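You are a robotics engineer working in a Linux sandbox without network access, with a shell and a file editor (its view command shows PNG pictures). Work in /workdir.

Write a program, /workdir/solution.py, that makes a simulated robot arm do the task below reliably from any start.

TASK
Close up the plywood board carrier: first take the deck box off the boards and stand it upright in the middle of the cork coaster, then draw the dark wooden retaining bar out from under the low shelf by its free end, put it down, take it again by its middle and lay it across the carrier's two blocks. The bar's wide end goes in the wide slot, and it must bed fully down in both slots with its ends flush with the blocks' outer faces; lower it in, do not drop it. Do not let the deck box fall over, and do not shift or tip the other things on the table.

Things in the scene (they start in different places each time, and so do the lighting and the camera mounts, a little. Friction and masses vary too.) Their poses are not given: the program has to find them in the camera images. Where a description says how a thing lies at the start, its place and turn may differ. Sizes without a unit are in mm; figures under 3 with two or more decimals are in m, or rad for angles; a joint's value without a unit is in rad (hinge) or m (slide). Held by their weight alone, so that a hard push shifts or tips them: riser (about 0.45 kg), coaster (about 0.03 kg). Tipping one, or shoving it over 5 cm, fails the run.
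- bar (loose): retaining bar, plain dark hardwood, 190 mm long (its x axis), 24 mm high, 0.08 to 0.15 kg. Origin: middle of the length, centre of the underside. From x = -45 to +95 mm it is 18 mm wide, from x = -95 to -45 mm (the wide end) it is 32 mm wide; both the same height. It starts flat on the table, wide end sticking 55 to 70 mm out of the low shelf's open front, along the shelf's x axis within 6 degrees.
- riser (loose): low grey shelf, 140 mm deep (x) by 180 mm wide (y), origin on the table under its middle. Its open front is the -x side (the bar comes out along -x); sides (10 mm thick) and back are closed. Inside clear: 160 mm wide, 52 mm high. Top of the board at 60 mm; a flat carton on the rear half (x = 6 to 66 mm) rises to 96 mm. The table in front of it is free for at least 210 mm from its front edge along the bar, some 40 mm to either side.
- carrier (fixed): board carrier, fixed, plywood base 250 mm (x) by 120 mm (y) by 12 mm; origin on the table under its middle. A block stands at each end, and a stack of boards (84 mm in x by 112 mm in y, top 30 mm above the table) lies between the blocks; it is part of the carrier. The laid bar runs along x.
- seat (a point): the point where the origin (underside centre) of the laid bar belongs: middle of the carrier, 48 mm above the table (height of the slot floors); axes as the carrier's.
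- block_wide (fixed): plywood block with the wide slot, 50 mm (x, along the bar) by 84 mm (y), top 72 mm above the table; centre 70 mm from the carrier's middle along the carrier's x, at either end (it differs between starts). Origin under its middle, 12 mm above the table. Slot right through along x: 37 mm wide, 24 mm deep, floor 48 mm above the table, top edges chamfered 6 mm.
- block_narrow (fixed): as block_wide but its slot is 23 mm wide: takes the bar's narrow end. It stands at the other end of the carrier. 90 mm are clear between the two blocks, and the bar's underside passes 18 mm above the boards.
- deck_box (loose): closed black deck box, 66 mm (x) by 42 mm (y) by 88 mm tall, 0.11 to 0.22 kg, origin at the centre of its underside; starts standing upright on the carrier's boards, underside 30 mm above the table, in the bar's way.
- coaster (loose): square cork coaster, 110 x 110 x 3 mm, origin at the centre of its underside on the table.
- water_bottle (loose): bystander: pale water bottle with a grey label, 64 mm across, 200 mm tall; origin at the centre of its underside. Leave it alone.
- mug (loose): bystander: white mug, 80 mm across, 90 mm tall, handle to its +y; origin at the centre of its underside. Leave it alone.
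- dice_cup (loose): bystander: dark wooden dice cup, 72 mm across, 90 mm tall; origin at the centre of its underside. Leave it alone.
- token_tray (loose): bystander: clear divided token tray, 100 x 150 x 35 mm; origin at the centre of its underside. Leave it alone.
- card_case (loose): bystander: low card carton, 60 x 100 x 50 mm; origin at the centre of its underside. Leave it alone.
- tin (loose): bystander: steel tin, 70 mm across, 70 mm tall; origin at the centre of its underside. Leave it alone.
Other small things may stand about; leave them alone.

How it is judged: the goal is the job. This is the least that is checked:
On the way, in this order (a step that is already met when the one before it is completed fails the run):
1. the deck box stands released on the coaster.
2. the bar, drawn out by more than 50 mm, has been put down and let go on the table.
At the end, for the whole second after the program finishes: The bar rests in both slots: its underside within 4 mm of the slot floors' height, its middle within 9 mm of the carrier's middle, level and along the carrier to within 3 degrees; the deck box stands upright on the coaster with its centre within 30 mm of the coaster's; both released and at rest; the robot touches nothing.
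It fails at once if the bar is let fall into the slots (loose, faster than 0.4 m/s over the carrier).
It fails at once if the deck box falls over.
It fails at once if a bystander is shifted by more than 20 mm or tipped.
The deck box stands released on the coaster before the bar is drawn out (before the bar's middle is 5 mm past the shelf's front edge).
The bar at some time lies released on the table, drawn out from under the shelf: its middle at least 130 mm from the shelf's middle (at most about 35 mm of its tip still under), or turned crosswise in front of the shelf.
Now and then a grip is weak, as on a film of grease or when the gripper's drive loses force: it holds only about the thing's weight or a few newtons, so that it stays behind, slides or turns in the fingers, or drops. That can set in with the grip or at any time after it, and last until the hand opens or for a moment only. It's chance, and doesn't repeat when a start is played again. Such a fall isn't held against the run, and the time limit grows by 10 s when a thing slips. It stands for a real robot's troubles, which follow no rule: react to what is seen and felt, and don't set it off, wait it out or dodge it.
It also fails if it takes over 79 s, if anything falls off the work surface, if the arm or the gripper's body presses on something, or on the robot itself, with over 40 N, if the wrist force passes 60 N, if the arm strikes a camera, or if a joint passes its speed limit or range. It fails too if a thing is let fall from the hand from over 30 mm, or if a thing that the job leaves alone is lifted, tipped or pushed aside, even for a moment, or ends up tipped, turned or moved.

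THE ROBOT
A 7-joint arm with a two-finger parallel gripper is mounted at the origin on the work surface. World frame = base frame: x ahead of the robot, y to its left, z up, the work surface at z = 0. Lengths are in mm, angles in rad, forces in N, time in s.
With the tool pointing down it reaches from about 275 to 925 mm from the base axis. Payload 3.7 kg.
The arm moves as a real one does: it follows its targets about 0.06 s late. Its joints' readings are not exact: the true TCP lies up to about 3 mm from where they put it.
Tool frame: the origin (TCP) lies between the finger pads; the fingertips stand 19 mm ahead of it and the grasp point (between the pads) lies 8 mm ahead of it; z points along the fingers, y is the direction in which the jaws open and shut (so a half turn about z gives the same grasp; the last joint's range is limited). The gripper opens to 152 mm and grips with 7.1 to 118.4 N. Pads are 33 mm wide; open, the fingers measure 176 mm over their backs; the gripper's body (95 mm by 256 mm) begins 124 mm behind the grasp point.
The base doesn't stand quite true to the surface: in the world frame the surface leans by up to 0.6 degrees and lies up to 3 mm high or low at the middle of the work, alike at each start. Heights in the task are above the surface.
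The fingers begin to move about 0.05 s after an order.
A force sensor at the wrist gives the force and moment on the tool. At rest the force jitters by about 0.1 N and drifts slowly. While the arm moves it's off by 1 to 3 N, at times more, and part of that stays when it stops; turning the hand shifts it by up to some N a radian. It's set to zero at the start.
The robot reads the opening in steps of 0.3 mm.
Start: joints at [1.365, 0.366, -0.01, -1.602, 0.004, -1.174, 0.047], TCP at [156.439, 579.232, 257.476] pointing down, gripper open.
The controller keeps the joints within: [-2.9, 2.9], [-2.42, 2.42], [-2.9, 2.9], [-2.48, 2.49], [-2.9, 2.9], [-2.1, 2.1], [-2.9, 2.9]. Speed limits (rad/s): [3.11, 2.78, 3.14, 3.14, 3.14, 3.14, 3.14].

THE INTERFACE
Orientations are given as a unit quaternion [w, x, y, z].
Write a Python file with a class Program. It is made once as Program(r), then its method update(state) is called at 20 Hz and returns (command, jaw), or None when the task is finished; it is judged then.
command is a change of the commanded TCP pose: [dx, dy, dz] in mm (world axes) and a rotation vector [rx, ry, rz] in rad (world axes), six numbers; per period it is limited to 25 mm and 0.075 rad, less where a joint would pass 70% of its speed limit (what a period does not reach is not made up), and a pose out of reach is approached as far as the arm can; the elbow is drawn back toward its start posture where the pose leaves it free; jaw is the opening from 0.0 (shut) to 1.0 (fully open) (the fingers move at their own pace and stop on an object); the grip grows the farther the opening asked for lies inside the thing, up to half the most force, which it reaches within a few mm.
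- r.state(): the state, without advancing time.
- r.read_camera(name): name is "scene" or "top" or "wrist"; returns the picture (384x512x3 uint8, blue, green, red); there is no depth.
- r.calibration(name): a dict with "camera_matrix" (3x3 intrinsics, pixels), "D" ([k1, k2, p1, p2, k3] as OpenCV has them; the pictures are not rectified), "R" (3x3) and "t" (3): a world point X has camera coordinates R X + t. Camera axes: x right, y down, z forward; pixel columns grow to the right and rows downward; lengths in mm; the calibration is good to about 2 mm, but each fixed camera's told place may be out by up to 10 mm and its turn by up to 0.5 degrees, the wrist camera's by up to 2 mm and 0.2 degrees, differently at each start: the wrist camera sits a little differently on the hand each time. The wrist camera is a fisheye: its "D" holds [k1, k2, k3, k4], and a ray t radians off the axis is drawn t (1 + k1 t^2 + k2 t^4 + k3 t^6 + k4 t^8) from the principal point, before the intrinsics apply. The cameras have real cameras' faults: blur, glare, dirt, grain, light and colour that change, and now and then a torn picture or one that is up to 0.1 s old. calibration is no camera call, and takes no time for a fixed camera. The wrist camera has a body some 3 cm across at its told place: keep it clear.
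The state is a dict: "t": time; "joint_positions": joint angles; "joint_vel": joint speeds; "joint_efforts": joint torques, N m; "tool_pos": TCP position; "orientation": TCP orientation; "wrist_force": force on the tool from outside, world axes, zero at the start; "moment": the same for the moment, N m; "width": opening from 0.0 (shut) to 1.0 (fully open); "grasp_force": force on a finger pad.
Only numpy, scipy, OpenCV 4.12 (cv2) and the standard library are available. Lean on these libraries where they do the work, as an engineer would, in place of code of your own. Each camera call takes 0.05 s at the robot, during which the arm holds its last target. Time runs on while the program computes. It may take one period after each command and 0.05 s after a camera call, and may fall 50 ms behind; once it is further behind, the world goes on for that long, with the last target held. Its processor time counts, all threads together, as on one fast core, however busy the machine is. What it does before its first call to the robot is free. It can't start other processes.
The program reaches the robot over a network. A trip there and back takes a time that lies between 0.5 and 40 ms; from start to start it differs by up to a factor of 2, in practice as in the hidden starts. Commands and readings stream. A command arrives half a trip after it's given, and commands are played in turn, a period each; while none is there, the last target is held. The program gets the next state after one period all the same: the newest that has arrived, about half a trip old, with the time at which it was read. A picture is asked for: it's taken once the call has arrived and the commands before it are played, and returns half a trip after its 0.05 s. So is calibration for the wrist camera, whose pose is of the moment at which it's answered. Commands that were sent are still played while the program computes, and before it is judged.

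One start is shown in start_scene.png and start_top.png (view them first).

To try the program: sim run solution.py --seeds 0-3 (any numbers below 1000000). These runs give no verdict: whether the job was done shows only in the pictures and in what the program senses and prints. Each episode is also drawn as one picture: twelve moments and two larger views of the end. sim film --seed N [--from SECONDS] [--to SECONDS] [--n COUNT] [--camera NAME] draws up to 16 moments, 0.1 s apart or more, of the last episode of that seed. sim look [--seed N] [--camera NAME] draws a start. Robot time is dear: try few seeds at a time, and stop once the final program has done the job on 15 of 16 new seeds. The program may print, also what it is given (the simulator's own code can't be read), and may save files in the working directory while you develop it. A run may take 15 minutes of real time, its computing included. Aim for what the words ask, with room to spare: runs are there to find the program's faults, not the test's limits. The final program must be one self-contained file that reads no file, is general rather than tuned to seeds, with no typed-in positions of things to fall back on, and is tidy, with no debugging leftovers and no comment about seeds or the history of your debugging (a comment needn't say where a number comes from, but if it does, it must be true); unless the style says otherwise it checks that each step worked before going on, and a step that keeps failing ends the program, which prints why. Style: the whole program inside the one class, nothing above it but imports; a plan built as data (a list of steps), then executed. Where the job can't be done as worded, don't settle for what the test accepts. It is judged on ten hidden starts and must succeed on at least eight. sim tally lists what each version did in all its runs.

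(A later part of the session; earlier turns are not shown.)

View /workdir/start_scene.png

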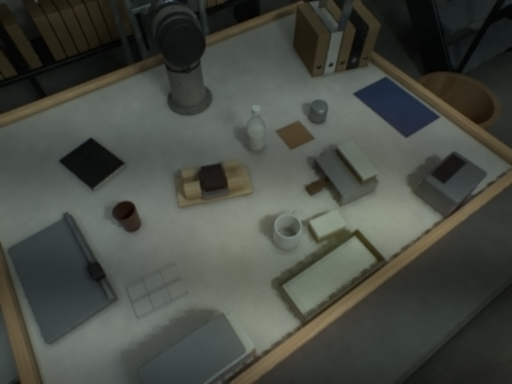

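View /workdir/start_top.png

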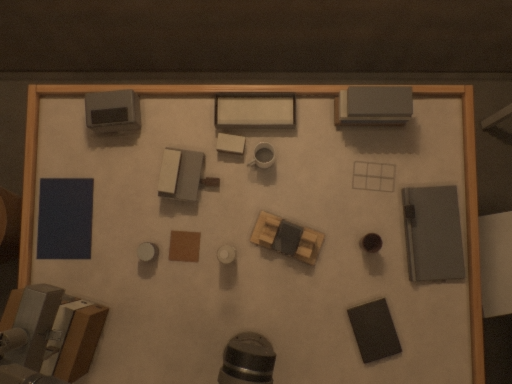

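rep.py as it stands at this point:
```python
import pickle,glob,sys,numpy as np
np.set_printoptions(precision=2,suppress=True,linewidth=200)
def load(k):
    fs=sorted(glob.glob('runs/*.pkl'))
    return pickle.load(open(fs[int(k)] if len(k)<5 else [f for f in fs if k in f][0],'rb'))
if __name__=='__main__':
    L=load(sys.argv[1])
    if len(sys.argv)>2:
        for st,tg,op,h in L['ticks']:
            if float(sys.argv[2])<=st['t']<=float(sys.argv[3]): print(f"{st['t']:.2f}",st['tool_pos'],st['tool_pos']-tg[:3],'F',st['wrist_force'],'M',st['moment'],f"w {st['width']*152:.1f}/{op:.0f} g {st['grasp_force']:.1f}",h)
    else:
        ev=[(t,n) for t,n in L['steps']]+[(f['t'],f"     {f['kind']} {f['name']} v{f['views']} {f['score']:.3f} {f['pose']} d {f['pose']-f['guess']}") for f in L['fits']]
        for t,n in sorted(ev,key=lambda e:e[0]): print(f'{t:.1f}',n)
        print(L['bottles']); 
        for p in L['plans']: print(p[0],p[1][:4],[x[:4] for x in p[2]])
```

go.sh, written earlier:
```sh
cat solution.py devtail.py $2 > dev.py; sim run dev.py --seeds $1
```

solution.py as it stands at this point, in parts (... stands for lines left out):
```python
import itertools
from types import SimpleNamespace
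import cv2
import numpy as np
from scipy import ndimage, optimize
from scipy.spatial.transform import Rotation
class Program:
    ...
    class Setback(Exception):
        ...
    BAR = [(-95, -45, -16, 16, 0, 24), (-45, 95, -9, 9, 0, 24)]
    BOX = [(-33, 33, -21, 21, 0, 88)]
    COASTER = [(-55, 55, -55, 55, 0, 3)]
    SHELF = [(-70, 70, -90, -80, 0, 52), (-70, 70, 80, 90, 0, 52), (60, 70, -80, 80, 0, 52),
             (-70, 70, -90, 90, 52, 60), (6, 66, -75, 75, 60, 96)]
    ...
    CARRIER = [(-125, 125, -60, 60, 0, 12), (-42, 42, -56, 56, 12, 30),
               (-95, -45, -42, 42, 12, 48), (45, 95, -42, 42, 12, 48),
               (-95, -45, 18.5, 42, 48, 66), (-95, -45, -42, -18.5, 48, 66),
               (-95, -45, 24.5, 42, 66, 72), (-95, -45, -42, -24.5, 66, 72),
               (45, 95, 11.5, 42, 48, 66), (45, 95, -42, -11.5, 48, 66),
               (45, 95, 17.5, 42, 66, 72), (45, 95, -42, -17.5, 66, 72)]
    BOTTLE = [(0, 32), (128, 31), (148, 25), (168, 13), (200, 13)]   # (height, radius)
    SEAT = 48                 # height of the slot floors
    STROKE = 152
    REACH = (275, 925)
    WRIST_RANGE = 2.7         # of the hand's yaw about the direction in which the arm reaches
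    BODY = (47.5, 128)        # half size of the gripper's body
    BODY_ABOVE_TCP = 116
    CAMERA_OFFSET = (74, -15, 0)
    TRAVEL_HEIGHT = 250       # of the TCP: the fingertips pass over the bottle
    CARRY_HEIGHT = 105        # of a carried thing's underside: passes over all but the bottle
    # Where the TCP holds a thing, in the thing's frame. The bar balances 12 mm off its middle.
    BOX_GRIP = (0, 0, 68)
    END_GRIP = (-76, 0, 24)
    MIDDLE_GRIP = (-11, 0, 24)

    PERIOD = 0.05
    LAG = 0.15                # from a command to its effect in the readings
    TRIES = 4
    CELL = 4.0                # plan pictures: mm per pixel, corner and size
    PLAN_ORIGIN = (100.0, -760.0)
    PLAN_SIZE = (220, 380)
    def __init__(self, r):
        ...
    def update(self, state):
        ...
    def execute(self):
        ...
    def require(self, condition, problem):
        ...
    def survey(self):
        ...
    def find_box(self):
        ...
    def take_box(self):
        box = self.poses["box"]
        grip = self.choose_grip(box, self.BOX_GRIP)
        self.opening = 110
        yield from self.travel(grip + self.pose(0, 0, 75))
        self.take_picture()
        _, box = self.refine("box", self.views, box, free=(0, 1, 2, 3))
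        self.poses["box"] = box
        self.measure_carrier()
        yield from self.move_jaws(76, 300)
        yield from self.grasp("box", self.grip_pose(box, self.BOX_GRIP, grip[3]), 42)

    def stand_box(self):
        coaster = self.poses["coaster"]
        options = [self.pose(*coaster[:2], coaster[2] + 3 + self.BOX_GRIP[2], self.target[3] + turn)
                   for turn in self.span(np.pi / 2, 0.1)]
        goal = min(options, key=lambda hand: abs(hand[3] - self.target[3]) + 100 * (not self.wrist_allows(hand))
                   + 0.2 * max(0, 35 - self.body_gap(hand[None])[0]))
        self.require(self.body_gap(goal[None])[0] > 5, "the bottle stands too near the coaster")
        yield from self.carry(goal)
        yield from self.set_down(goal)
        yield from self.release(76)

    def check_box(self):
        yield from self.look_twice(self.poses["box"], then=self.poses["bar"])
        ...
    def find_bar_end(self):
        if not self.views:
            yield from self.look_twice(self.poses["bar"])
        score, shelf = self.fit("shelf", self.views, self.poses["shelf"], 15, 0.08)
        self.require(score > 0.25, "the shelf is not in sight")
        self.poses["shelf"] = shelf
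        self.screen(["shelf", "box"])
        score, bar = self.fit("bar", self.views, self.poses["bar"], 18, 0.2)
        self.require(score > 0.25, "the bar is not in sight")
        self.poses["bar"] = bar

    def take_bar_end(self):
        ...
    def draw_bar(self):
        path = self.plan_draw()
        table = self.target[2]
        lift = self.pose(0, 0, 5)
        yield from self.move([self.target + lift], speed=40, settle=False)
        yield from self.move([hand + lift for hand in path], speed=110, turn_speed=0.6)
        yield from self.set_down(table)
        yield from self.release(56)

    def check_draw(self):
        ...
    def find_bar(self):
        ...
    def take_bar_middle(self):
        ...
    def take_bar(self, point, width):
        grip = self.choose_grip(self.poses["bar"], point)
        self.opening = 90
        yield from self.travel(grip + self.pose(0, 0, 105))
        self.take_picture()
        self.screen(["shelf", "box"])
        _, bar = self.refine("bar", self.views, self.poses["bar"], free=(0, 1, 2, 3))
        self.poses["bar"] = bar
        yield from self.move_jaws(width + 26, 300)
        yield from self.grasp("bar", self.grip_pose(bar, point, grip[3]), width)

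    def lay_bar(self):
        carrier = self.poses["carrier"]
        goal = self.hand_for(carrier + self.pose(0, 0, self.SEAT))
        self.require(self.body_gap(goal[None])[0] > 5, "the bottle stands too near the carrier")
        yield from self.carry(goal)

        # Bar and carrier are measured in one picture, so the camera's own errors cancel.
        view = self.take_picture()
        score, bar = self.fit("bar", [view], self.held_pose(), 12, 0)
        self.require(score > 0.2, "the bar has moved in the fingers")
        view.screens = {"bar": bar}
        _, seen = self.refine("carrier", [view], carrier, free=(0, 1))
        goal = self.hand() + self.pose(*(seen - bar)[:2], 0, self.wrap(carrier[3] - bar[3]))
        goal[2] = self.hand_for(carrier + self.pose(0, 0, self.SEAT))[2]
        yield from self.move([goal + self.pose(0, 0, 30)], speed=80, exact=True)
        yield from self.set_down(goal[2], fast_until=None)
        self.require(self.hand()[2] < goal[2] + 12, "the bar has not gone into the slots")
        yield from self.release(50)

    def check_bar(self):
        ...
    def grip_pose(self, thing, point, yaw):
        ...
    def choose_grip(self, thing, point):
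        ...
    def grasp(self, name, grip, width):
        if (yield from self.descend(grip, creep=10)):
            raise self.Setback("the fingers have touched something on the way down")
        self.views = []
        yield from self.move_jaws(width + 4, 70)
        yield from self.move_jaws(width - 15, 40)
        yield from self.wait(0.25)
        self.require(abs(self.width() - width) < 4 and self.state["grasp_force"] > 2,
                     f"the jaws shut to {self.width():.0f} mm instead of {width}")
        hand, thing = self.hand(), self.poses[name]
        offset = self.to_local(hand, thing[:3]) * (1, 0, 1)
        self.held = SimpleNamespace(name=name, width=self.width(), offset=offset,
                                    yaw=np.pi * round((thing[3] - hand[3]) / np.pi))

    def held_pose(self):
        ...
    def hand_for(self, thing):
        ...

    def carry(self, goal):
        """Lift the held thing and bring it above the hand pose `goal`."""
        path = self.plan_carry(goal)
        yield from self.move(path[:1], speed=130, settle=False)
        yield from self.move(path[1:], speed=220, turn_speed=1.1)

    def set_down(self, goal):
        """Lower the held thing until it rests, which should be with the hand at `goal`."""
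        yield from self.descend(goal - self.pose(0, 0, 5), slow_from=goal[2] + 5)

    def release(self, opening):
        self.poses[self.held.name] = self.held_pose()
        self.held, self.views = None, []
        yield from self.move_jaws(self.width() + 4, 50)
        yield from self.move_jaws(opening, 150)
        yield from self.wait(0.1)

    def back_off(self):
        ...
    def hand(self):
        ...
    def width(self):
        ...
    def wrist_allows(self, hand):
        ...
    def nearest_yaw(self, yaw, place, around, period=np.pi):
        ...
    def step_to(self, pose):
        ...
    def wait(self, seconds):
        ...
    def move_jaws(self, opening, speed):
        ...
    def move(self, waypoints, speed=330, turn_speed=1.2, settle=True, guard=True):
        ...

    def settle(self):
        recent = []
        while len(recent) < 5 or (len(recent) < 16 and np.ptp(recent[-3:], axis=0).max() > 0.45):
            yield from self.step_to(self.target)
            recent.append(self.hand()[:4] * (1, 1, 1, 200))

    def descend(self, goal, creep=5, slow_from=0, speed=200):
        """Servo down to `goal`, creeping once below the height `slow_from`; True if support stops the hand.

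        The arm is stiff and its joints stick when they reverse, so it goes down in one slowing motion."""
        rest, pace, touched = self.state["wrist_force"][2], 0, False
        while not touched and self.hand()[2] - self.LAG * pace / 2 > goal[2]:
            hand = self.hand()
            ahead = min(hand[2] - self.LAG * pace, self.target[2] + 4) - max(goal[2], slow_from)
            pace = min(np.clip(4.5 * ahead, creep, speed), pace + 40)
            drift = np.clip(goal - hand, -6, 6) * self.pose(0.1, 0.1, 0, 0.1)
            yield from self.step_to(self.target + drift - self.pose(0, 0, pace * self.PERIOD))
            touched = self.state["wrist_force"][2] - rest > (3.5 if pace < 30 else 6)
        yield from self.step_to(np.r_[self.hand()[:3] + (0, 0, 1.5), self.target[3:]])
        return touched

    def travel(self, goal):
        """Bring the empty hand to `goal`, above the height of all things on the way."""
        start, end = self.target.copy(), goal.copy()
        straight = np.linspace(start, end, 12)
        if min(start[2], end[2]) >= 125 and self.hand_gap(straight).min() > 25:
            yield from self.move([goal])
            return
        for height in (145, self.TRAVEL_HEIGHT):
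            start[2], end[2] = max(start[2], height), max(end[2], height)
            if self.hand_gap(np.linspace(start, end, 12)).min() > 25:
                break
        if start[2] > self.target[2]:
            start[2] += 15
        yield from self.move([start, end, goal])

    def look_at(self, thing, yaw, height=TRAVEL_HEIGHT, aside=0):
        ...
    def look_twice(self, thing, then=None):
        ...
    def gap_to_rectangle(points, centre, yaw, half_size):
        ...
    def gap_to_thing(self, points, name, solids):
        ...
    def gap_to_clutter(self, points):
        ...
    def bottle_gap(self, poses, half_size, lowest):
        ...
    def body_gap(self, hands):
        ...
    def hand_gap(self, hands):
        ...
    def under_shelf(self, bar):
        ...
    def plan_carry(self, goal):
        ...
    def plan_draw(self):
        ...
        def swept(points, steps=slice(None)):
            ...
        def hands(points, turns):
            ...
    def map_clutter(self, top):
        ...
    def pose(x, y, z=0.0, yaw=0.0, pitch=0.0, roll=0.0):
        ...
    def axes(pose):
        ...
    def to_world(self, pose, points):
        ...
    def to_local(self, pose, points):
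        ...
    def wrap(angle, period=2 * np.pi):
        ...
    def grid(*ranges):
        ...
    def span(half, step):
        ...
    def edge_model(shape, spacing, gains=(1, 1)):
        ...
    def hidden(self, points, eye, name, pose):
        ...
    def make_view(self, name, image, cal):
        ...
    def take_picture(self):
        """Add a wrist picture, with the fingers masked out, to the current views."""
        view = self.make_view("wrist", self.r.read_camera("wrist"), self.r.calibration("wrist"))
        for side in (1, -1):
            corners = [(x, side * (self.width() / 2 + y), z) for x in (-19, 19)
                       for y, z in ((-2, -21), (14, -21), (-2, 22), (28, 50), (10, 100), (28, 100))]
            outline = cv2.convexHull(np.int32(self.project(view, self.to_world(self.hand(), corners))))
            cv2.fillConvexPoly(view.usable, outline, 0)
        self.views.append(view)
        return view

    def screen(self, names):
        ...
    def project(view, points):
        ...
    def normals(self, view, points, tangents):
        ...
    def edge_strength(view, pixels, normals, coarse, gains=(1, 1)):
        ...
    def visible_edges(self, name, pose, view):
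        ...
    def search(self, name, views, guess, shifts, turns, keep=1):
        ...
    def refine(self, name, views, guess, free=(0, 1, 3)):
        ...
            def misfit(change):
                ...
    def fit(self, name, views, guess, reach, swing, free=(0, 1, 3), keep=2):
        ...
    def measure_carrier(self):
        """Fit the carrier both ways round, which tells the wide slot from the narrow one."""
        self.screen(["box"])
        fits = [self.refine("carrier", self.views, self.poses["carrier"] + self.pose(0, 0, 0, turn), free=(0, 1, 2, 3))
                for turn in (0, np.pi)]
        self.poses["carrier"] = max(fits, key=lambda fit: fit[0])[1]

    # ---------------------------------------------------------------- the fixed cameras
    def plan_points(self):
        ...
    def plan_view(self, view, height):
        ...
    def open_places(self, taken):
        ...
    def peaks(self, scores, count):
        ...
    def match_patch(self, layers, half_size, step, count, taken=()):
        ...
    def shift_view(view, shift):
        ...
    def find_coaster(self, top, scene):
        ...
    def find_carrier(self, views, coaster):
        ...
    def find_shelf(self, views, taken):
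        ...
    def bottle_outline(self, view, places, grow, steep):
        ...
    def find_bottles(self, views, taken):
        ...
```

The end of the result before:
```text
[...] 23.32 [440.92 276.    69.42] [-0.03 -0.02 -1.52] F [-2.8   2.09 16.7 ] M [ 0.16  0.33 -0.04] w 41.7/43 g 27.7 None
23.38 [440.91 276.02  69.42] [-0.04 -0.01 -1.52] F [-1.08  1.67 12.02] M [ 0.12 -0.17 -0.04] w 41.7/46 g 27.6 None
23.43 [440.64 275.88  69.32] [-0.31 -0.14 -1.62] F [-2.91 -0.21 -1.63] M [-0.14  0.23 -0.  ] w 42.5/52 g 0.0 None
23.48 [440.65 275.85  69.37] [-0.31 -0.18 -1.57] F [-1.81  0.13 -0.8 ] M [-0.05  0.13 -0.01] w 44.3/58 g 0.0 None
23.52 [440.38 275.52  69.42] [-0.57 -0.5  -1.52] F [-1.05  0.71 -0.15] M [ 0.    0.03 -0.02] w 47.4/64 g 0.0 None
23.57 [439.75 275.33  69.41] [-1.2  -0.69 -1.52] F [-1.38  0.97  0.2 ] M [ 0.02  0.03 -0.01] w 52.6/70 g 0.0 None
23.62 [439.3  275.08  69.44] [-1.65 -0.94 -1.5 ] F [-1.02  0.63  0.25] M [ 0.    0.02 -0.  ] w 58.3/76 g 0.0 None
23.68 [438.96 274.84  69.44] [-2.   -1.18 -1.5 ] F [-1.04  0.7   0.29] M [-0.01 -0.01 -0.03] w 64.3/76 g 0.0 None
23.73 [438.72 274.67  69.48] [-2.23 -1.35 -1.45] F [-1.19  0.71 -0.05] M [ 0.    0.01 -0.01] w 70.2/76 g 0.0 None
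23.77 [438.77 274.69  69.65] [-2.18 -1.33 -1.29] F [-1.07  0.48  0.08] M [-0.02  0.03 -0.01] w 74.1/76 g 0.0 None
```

```bash
cd /workdir; cat > show.py <<'E'
import sys,cv2,numpy as np
from rep import load
from solution import Program
P=Program(None)
def view(L,i):
    n,img,cal,st=L['views'][i]
    P.state=st
    if n=='wrist':
        class R:
            def read_camera(s,n): return img
            def calibration(s,n): return cal
        P.r=R(); P.views=[]; v=P.take_picture()
    else: v=P.make_view(n,img,cal)
    v.image=cv2.remap(img,*P.lenses[n][1],cv2.INTER_CUBIC); return v
def tile(v,name,pose,size=(390,300),S=None,text=''):
    pts,_=P.visible_edges(name,pose,v)
    allp=P.project(v,P.to_world(pose,P.models[name].points))
    uv=P.project(v,P.to_world(pose,pts)) if len(pts) else allp
    c=(uv.min(0)+uv.max(0))/2; S=S or min(4,min(np.array(size)/(np.ptp(uv,axis=0)+40)))
    im=np.clip((v.image/np.percentile(v.image[:250],90))**.75*220,0,255).astype(np.uint8)
    M=np.array([[S,0,size[0]/2-S*c[0]],[0,S,size[1]/2-S*c[1]]],float)
    im=cv2.warpAffine(im,M,size,flags=cv2.INTER_CUBIC)
    for u in uv: cv2.circle(im,tuple(int(a*8) for a in M@[*u,1]),7,(0,255,0),-1,cv2.LINE_AA,3)
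    cv2.putText(im,text,(3,14),0,.5,(0,0,255),1,cv2.LINE_AA); return im
def sheet(o,n=5):
    while len(o)%n:o.append(o[0]*0)
    cv2.imwrite('m.png',np.vstack([np.hstack(o[i:i+n]) for i in range(0,len(o),n)]))
if __name__=='__main__':
    o=[]
    for k in sys.argv[1].split(','):
        L=load(k)
        for f in L['fits']:
            if len(sys.argv)>2 and f['name'] not in sys.argv[2].split(','): continue
            if len(sys.argv)>3 and not float(sys.argv[3])<=f['t']<=float(sys.argv[4]): continue
            v=view(L,f['views'][-1]); v.screens=f['screens'][-1]
            o.append(tile(v,f['name'],f['pose'],text=f"{k} {f['t']:.1f} {f['name']} {f['score']:.2f} v{f['views'][-1]}"))
    sheet(o)
E
python3 show.py -1,-2
```

View /workdir/m.png

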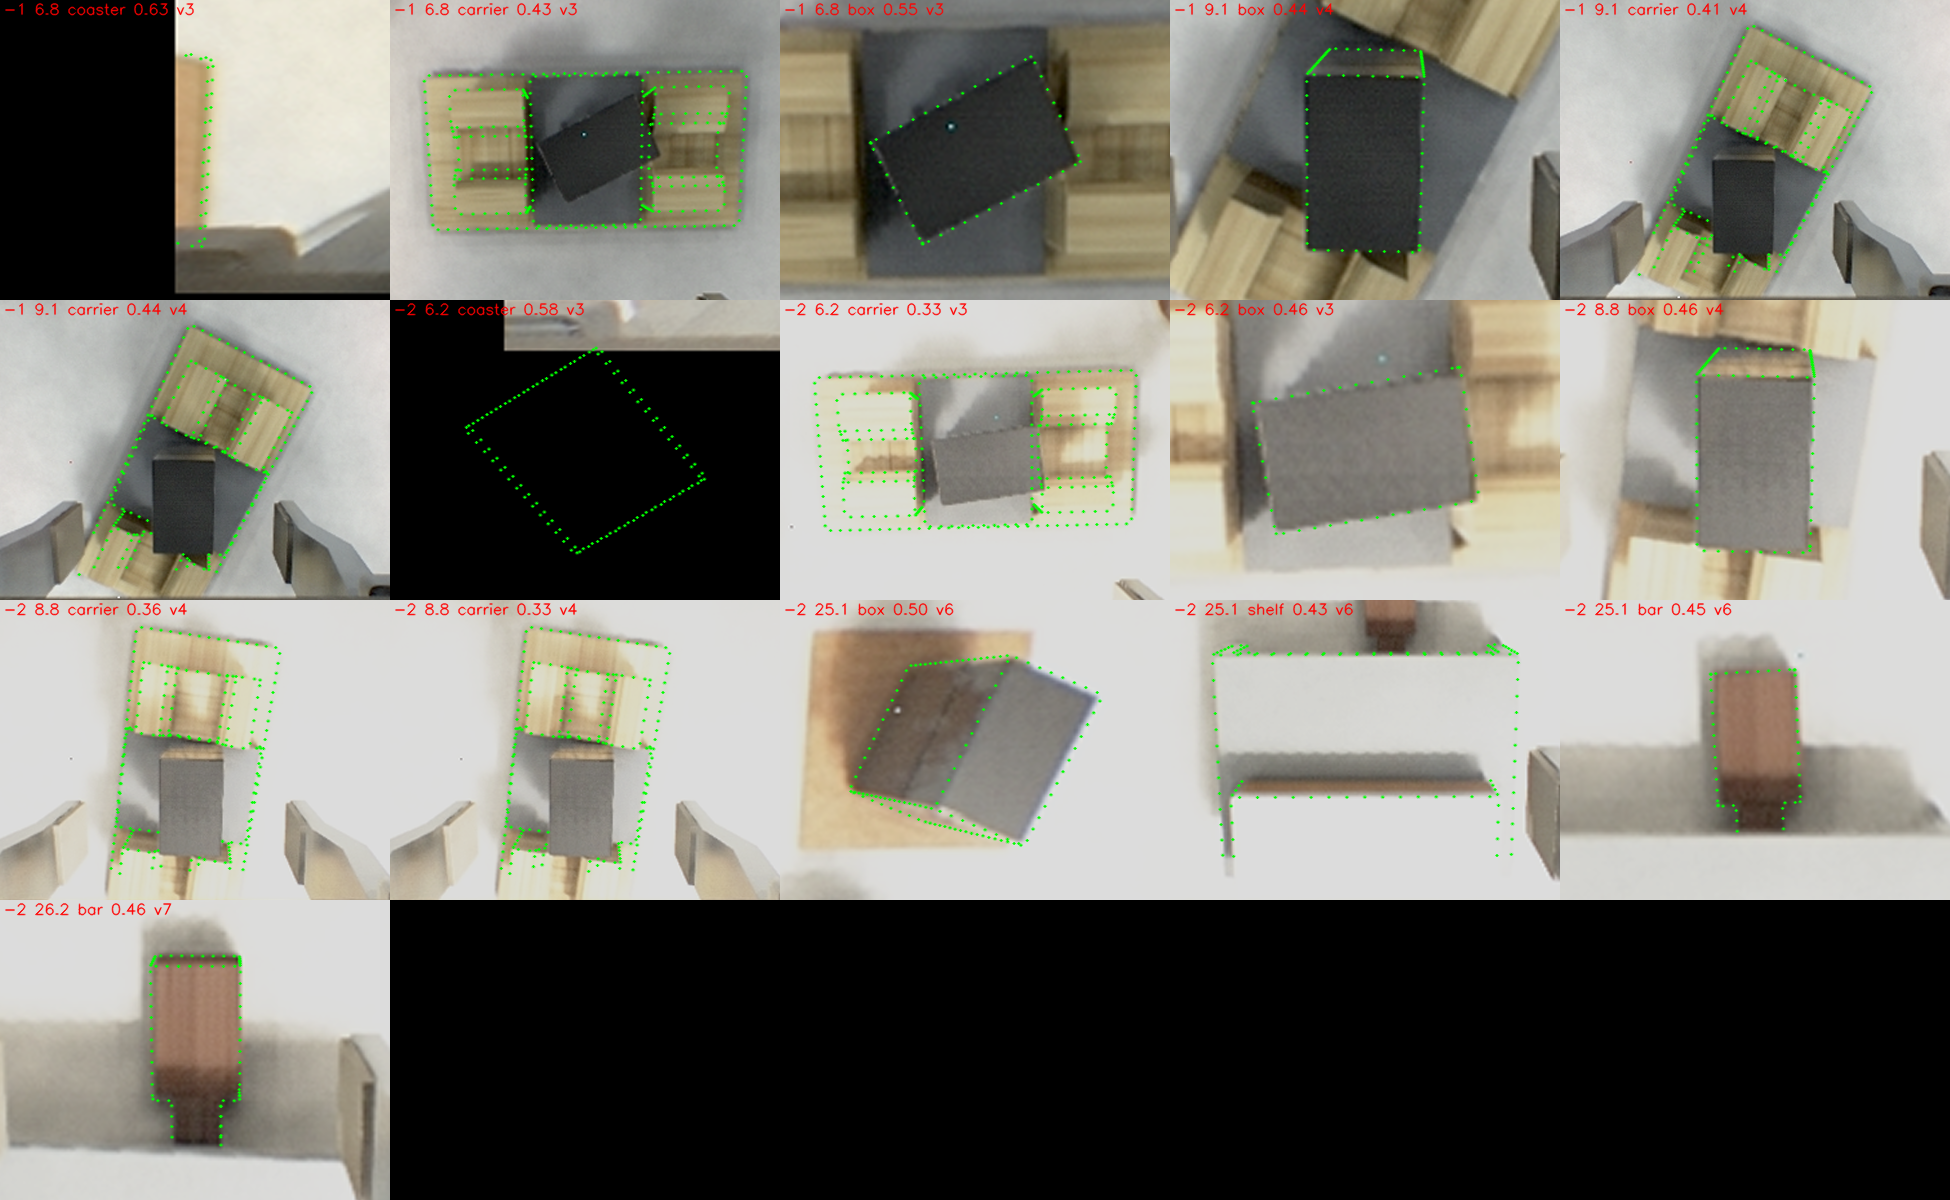

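```bash
cd /workdir; cat > ed.py <<'E'
s=open('solution.py').read()
def sub(a,b,new):
    global s
    i=s.index(a); j=s.index(b,i); s=s[:i]+new+s[j:]
def rep(a,b):
    global s
    assert a in s,a; s=s.replace(a,b)
def save(): open('solution.py','w').write(s)
E
cat > e1.py <<'E'
exec(open('ed.py').read())
sub('    def descend(','    def travel(','''    def descend(self, goal, creep, slow_from=0, speed=200):
        """Go down to `goal`, creeping below the height `slow_from`; True if support stops the hand first.

        The arm is stiff and its joints stick when they reverse, so it goes down in one slowing motion,
        giving way to any push from the side, and ends with its target where it really is."""
        rest, pace, touched = np.array(self.state["wrist_force"]), 0, False
        aside = (goal - self.target) * self.pose(1, 1, 0, 1)
        while not touched and self.hand()[2] - self.LAG * pace / 2 > goal[2]:
            ahead = min(self.hand()[2] - self.LAG * pace, self.target[2] + 4) - max(goal[2], slow_from)
            pace = min(np.clip(4.5 * ahead, creep, speed), pace + 30)
            push = self.state["wrist_force"] - rest
            give = np.clip(0.08 * (push[:2] - np.clip(push[:2], -3, 3)), -0.6, 0.6)
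            yield from self.step_to(self.target + 0.3 * aside + self.pose(*give, -pace * self.PERIOD))
            aside *= 0.7
            touched = self.state["wrist_force"][2] - rest[2] > (3.5 if pace < 30 else 6)
        yield from self.step_to(np.r_[self.hand()[:3] + (0, 0, 1.5), self.target[3:]])
        return touched

''')
rep('''        view = self.make_view("wrist", self.r.read_camera("wrist"), self.r.calibration("wrist"))
''','''        cal = self.r.calibration("wrist")
        view = self.make_view("wrist", self.r.read_camera("wrist"), cal)
''')
sub('        self.take_picture()\n        _, box = self.refine','        yield from self.move_jaws(76','''        self.take_picture()
        self.measure_carrier()
        box[2] = self.poses["carrier"][2] + 30
        _, box = self.refine("box", self.views[-1:], box)
        self.poses["box"] = box
''')
rep('''        yield from self.carry(goal)
        yield from self.set_down(goal)
        yield from self.release(76)
''','''        yield from self.carry(goal)
        self.ease_grip()
        if (yield from self.descend(goal - self.pose(0, 0, 6), creep=5, slow_from=goal[2] + 6)):
            self.poses["coaster"][2] += np.clip(self.hand()[2] - goal[2], -4, 4)
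        yield from self.release(76)
''')
rep('''        self.poses["carrier"] = max(fits, key=lambda fit: fit[0])[1]
''','''        self.poses["carrier"] = max(fits, key=lambda fit: fit[0])[1]
        self.poses["coaster"][2] = self.poses["carrier"][2]
''')
rep('''        score, shelf = self.fit("shelf"''','''        self.poses["shelf"][2] = self.poses["bar"][2] = self.poses["coaster"][2]
        score, shelf = self.fit("shelf"''')
sub('        table = self.target[2]\n','        yield from self.release(56)','''        level = self.hand()[2]
        lift = self.pose(0, 0, 9)
        yield from self.move([self.target + lift], speed=50, settle=False)
        yield from self.move([hand + lift for hand in path], speed=110, turn_speed=0.6, settle=False)
        yield from self.wait(0.15)
        self.ease_grip()
        yield from self.descend(np.r_[self.target[:2], level - 1, self.target[3:]], creep=6, slow_from=level + 3)
''')
rep('''        _, bar = self.refine("bar", self.views, self.poses["bar"], free=(0, 1, 2, 3))
''','''        _, bar = self.fit("bar", self.views[-1:], self.poses["bar"], 6, 0.05)
''')
sub('        yield from self.move([goal + self.pose(0, 0, 30)]','        self.require(self.hand()[2] < goal[2] + 12','''        self.ease_grip()
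        yield from self.descend(goal - self.pose(0, 0, 4), creep=6, slow_from=goal[2] + 3, speed=35)
''')
sub("    def set_down(","    def release(",'''    def ease_grip(self):
        """Grip lightly, so that a thing which meets support early slides in the fingers and is not rammed."""
        self.opening = self.held.width - 0.4

''')
sub("        if (yield from self.descend(grip, creep=10))","        hand, thing = ",'''        if (yield from self.descend(grip, creep=7)):
            self.require(self.hand()[2] < grip[2] + 5, "the fingers have met something on the way down")
            yield from self.move([self.target + self.pose(0, 0, 3)], speed=30)
        self.views = []
        yield from self.move_jaws(width + 4, 70)
        yield from self.move_jaws(width - 8, 40)
        yield from self.wait(0.2)
        self.require(abs(self.width() - width) < 4, f"the jaws shut to {self.width():.0f} mm instead of {width}")
''')
rep("END_GRIP = (-76, 0, 24)","END_GRIP = (-76, 0, 25)")
rep("MIDDLE_GRIP = (-11, 0, 24)","MIDDLE_GRIP = (-11, 0, 25)")
save()
E
python3 e1.py; sh go.sh 2-5; for k in -4 -3 -2 -1; do python3 rep.py $k; done
```

```text
seed 2: stopped at 9.16 s: the force at the wrist passed 60 N (9.16 s, 1.13 s of it while the program computed)
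  peaks (forces smoothed over 0.04 s; joint_speed as a share of its limit): {'wrist_N': 78.32, 'joint_speed': 0.25}
  printed:
    /workdir/runs/1799224519.714.pkl
seed 3: ran (85.84 s, 1.24 s of it while the program computed)
  peaks (forces smoothed over 0.04 s; joint_speed as a share of its limit): {'wrist_N': 14.19, 'joint_speed': 0.43}
  printed:
    /workdir/runs/1799224519.678.pkl
    46.7 s: could not check the bar: the bar does not lie bedded and flush in the slots
    54.8 s: could not lay the bar: the bar has slipped out of the fingers
    62.7 s: could not take the bar's middle: the jaws shut to 10 mm instead of 18
    70.2 s: could not take the bar's middle: the jaws shut to 10 mm instead of 18
    77.4 s: could not take the bar's middle: the jaws shut to 10 mm instead of 18
    84.5 s: could not take the bar's middle: the jaws shut to 10 mm instead of 18
    Giving up: 'take the bar's middle' failed 4 times.
seed 4: ran (66.19 s, 1.19 s of it while the program computed)
  peaks (forces smoothed over 0.04 s; joint_speed as a share of its limit): {'wrist_N': 46.84, 'joint_speed': 0.42}
  printed:
    /workdir/runs/1799224519.661.pkl
    42.3 s: could not lay the bar: the bar has not gone into the slots
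    49.7 s: could not check the bar: the bar does not lie bedded and flush in the slots
    Done at 64.7 s.
seed 5: ran (46.13 s, 1.18 s of it while the program computed)
  peaks (forces smoothed over 0.04 s; joint_speed as a share of its limit): {'wrist_N': 16.0, 'joint_speed': 0.34}
  printed:
    /workdir/runs/1799224519.678.pkl
    Done at 44.7 s.
seed 2 drawn, picture: /workdir/pics/film_22_2.png
seed 3 drawn, picture: /workdir/pics/film_22_3.png
seed 4 drawn, picture: /workdir/pics/film_22_4.png
seed 5 drawn, picture: /workdir/pics/film_22_5.png
4 run
0.0 survey the table
6.8 find the box
6.8 take the box
6.8      fit coaster v[2, 3] 0.628 [441.73 276.53   0.     1.36   0.     0.  ] d [  6.84 -19.25   0.    -0.01   0.     0.  ]
6.8      fit carrier v[2, 3] 0.427 [ 603.11 -251.      0.      1.6     0.      0.  ] d [  5.27 -19.52   0.     0.01   0.     0.  ]
6.8      fit box v[2, 3] 0.551 [ 603.69 -254.6    30.      2.07    0.      0.  ] d [ 0.58 -3.6   0.    0.47  0.    0.  ]
9.1      refine box v[2, 3, 4] 0.438 [ 605.74 -253.83   22.98    2.04    0.      0.  ] d [ 2.05  0.77 -7.02 -0.02  0.    0.  ]
9.1      refine carrier v[2, 3, 4] 0.412 [ 604.64 -250.65   -0.13    1.61    0.      0.  ] d [ 1.53  0.34 -0.13  0.01  0.    0.  ]
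9.1      refine carrier v[2, 3, 4] 0.441 [ 604.65 -250.55   -0.39    4.75    0.      0.  ] d [ 1.54  0.44 -0.39  0.01  0.    0.  ]
15.6 stand the box on the coaster
[array([410.05,  64.62])]
carry [ 605.3  -253.75   92.72   -1.1 ] [array([ 605.3 , -253.75,  175.43,   -1.1 ]), array([580.75,  29.05, 175.43,  -1.1 ]), array([441.73, 276.53, 175.43,  -1.1 ])]
0.0 survey the table
7.1 find the box
7.1 take the box
7.1      fit coaster v[2, 3] 0.595 [508.85 173.3    0.     1.48   0.     0.  ] d [ 7.58 -3.85  0.    0.    0.    0.  ]
7.1      fit carrier v[2, 3] 0.427 [ 437.54 -268.89    0.      1.56    0.      0.  ] d [ 4.71 -0.78  0.    0.01  0.    0.  ]
7.1      fit box v[2, 3] 0.482 [ 431.81 -262.18   30.      1.57    0.      0.  ] d [-5.73  6.71  0.    0.01  0.    0.  ]
9.7      refine carrier v[2, 3, 4] 0.466 [ 438.29 -268.94   -5.76    1.55    0.      0.  ] d [ 0.75 -0.05 -5.76 -0.    0.    0.  ]
9.7      refine carrier v[2, 3, 4] 0.510 [ 438.46 -268.75   -6.07    4.7     0.      0.  ] d [ 0.92  0.14 -6.07 -0.    0.    0.  ]
9.7      refine box v[4] 0.626 [ 432.3  -260.77   23.93    1.57    0.      0.  ] d [0.49 1.41 0.   0.   0.   0.  ]
12.3 stand the box on the coaster
18.9 check the box
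21.8 find the bar's end
21.8 take the bar's end
21.8      fit box v[5, 6] 0.570 [509.35 171.62  -0.61   1.57   0.     0.  ] d [ 0.33 -0.68  0.    0.    0.    0.  ]
21.8      fit shelf v[5, 6] 0.491 [563.46 428.79  -2.07   1.8    0.     0.  ] d [ 2.56  0.88  0.   -0.02  0.    0.  ]
21.8      fit bar v[5, 6] 0.472 [576.92 395.28  -2.07   1.74   0.     0.  ] d [ 7.32  4.67  0.   -0.08  0.    0.  ]
23.2      fit bar v[7] 0.579 [576.39 394.91  -2.07   1.74   0.     0.  ] d [-0.54 -0.38  0.    0.01  0.    0.  ]
26.0 draw the bar out
28.7 check the draw
31.8 find the bar
31.8 take the bar's middle
31.8      fit bar v[8, 9] 0.517 [638.04 270.38  11.26   2.35   0.     0.  ] d [-2.33  1.79  0.    0.01  0.    0.  ]
33.2      fit bar v[10] 0.564 [637.35 270.17  11.26   2.35   0.     0.  ] d [-0.69 -0.21  0.   -0.    0.    0.  ]
35.9 lay the bar
40.6      fit bar v[11] 0.402 [ 435.29 -262.69  104.28    4.7     0.      0.  ] d [0.06 3.73 0.   0.   0.   0.  ]
40.6      refine carrier v[11] 0.538 [ 437.67 -268.06   -6.07    4.7     0.      0.  ] d [-0.79  0.68  0.    0.    0.    0.  ]
43.0 lay the bar
44.7      fit bar v[12] 0.444 [ 437.69 -263.8   105.18    4.7     0.      0.  ] d [-0.14  4.73  0.    0.    0.    0.  ]
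44.7      refine carrier v[12] 0.515 [ 437.74 -268.6    -6.07    4.7     0.      0.  ] d [-0.72  0.14  0.    0.    0.    0.  ]
46.8 check the bar
49.7      fit bar v[13, 14] 0.515 [ 436.9  -270.91   40.14    4.69    0.06    0.  ] d [-1.56 -2.16 -1.79 -0.01  0.06  0.  ]
49.7      refine carrier v[13, 14] 0.493 [ 437.14 -268.86   -7.24    4.7     0.      0.  ] d [-1.32 -0.12 -1.18  0.    0.    0.  ]
51.0 find the bar
53.2 take the bar's middle
53.2      fit bar v[15, 16] 0.500 [ 437.96 -271.06   40.14    4.7     0.06    0.  ] d [ 1.05 -0.15  0.    0.01  0.    0.  ]
54.6      fit bar v[17] 0.582 [ 436.98 -268.35   40.14    4.7     0.06    0.  ] d [-0.97  2.71  0.   -0.    0.    0.  ]
57.4 lay the bar
59.1      fit bar v[18] 0.544 [ 437.66 -268.9   105.58    4.69    0.      0.  ] d [-0.76 -1.14  0.   -0.    0.    0.  ]
59.1      refine carrier v[18] 0.500 [ 437.65 -268.36   -6.07    4.7     0.      0.  ] d [-0.81  0.38  0.    0.    0.    0.  ]
61.9 check the bar
64.7      fit bar v[19, 20] 0.507 [ 438.04 -268.61   41.08    4.7    -0.05    0.  ] d [-0.42  0.14 -0.85  0.01 -0.05  0.  ]
64.7      refine carrier v[19, 20] 0.488 [ 436.95 -269.16   -6.29    4.7     0.      0.  ] d [-1.51 -0.41 -0.22  0.    0.    0.  ]
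[array([414.14,  65.69])]
carry [ 432.7  -259.9    93.56   -1.57] [array([ 432.7 , -259.9 ,  175.25,   -1.57]), array([647.04,  37.36, 175.25,  -1.57]), array([508.85, 173.3 , 175.25,  -1.57])]
draw [589.78 320.54  24.63  -1.4 ] [array([598.44, 271.29,  24.63,  -1.4 ]), array([691.46, 217.12,  24.63,  -0.8 ])]
carry [645.45 262.65  37.93  -0.79] [array([645.45, 262.65, 130.38,  -0.79]), array([597.71, -20.  , 130.38,   0.38]), array([ 438.63, -258.47,  130.38,    1.55])]
carry [ 437.25 -261.1    84.54    1.55] [array([ 437.25, -261.1 ,  130.38,    1.55]), array([ 398.19, -238.97,  130.38,    1.55]), array([ 438.63, -258.47,  130.38,    1.55])]
carry [ 437.45 -258.47   67.56    1.56] [array([ 437.45, -258.47,  130.8 ,    1.56]), array([ 406.46, -233.37,  130.8 ,    1.56]), array([ 438.66, -256.9 ,  130.8 ,    1.55])]
0.0 survey the table
6.8 find the box
6.8 take the box
6.8      fit coaster v[2, 3] 0.702 [507.43 124.17   0.     1.29   0.     0.  ] d [-0.38  7.3   0.   -0.    0.    0.  ]
6.8      fit carrier v[2, 3] 0.413 [ 603.05 -134.84    0.      1.58    0.      0.  ] d [ 0.99  7.37  0.   -0.01  0.    0.  ]
6.8      fit box v[2, 3] 0.512 [ 611.78 -129.06   30.      1.96    0.      0.  ] d [8.73 5.78 0.   0.37 0.   0.  ]
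9.2      refine carrier v[2, 3, 4] 0.444 [ 603.2  -134.68   -0.26    1.59    0.      0.  ] d [ 0.15  0.16 -0.26  0.    0.    0.  ]
9.2      refine carrier v[2, 3, 4] 0.492 [ 603.37 -135.29    1.15    4.73    0.      0.  ] d [ 0.31 -0.44  1.15  0.    0.    0.  ]
9.2      refine box v[4] 0.608 [ 611.19 -128.15   31.15    1.95    0.      0.  ] d [-0.6   0.91  0.   -0.    0.    0.  ]
11.8 stand the box on the coaster
17.2 check the box
20.7 find the bar's end
20.7 take the bar's end
20.7      fit box v[5, 6] 0.628 [507.74 124.2    5.1    1.66   0.     0.  ] d [ 0.2  -0.22  0.    0.    0.    0.  ]
20.7      fit shelf v[5, 6] 0.591 [470.97 461.37   4.29   2.05   0.     0.  ] d [ 1.41  0.9   0.   -0.01  0.    0.  ]
20.7      fit bar v[5, 6] 0.548 [493.85 424.6    4.29   1.97   0.     0.  ] d [ 4.67 13.93  0.   -0.09  0.    0.  ]
22.4      fit bar v[7] 0.499 [493.82 424.14   4.29   1.97   0.     0.  ] d [-0.03 -0.47  0.   -0.    0.    0.  ]
25.1 draw the bar out
28.8 check the draw
32.1 find the bar
32.1 take the bar's middle
32.1      fit bar v[8, 9] 0.574 [554.11 308.18   3.34   1.97   0.     0.  ] d [-0.36  2.22  0.   -0.    0.    0.  ]
33.2      fit bar v[10] 0.590 [554.3  306.9    3.34   1.97   0.     0.  ] d [ 0.19 -1.27  0.   -0.    0.    0.  ]
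36.0 lay the bar
40.8      fit bar v[11] 0.552 [ 603.96 -134.63  106.69    4.74    0.      0.  ] d [0.46 0.28 0.   0.01 0.   0.  ]
40.8      refine carrier v[11] 0.515 [ 602.81 -134.95    1.15    4.73    0.      0.  ] d [-0.55  0.34  0.    0.    0.    0.  ]
43.7 check the bar
46.7      fit bar v[12, 13] 0.521 [ 599.94 -132.88   40.62    4.72    0.07    0.  ] d [-3.43  2.41 -8.53 -0.    0.07  0.  ]
46.7      refine carrier v[12, 13] 0.539 [ 602.08 -135.63   -1.15    4.73    0.      0.  ] d [-1.28 -0.34 -2.29 -0.    0.    0.  ]
47.8 find the bar
50.3 take the bar's middle
50.3      fit bar v[14, 15] 0.502 [ 599.73 -136.02   40.62    4.73    0.07    0.  ] d [-0.2  -3.14  0.    0.    0.    0.  ]
51.5      fit bar v[16] 0.560 [ 600.54 -132.47   40.62    4.72    0.07    0.  ] d [ 0.81  3.54  0.   -0.    0.    0.  ]
54.3 lay the bar
56.0 find the bar
58.9 take the bar's middle
58.9      fit bar v[17, 18] 0.409 [ 602.92 -141.09   74.43    4.72    0.      0.  ] d [ 3.54 -8.07  0.    0.    0.    0.  ]
60.0      fit bar v[19] 0.549 [ 603.28 -135.41   74.43    4.73    0.      0.  ] d [0.35 5.68 0.   0.01 0.   0.  ]
63.6 find the bar
66.5 take the bar's middle
66.5      fit bar v[20, 21] 0.400 [ 602.83 -141.6    74.43    4.73    0.      0.  ] d [-0.45 -6.19  0.    0.    0.    0.  ]
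67.6      fit bar v[22] 0.582 [ 603.33 -135.54   74.43    4.73    0.      0.  ] d [ 0.5   6.06  0.   -0.    0.    0.  ]
71.2 find the bar
73.6 take the bar's middle
73.6      fit bar v[23, 24] 0.407 [ 603.34 -141.87   74.43    4.72    0.      0.  ] d [ 0.01 -6.33  0.   -0.01  0.    0.  ]
74.7      fit bar v[25] 0.548 [ 603.49 -134.66   74.43    4.73    0.      0.  ] d [0.15 7.21 0.   0.01 0.   0.  ]
78.3 find the bar
80.8 take the bar's middle
80.8      fit bar v[26, 27] 0.411 [ 603.38 -141.42   74.43    4.72    0.      0.  ] d [-0.11 -6.75  0.   -0.01  0.    0.  ]
81.8      fit bar v[28] 0.556 [ 603.35 -135.44   74.43    4.73    0.      0.  ] d [-0.03  5.98  0.    0.01  0.    0.  ]
[array([436.3 ,  19.33])]
carry [ 611.3  -127.73  100.75   -1.19] [array([ 611.3 , -127.73,  175.19,   -1.19]), array([570.24,  76.38, 175.19,  -1.22]), array([507.43, 124.17, 175.19,  -1.49])]
draw [523.5  354.5   31.3   -1.17] [array([542.85, 308.4 ,  31.3 ,  -1.17]), array([583.39, 235.46,  31.3 ,  -1.17])]
carry [559.41 296.11  30.25  -1.17] [array([559.41, 296.11, 130.07,  -1.17]), array([640.82,  93.11, 130.07,   0.21]), array([ 603.18, -122.35,  130.07,    1.59])]
carry [ 600.77 -122.77   68.19    1.58] [array([ 600.77, -122.77,  131.04,    1.58]), array([ 601.38, -123.15,  131.04,    1.58]), array([ 603.21, -124.29,  131.04,    1.59])]
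0.0 survey the table
[]
```

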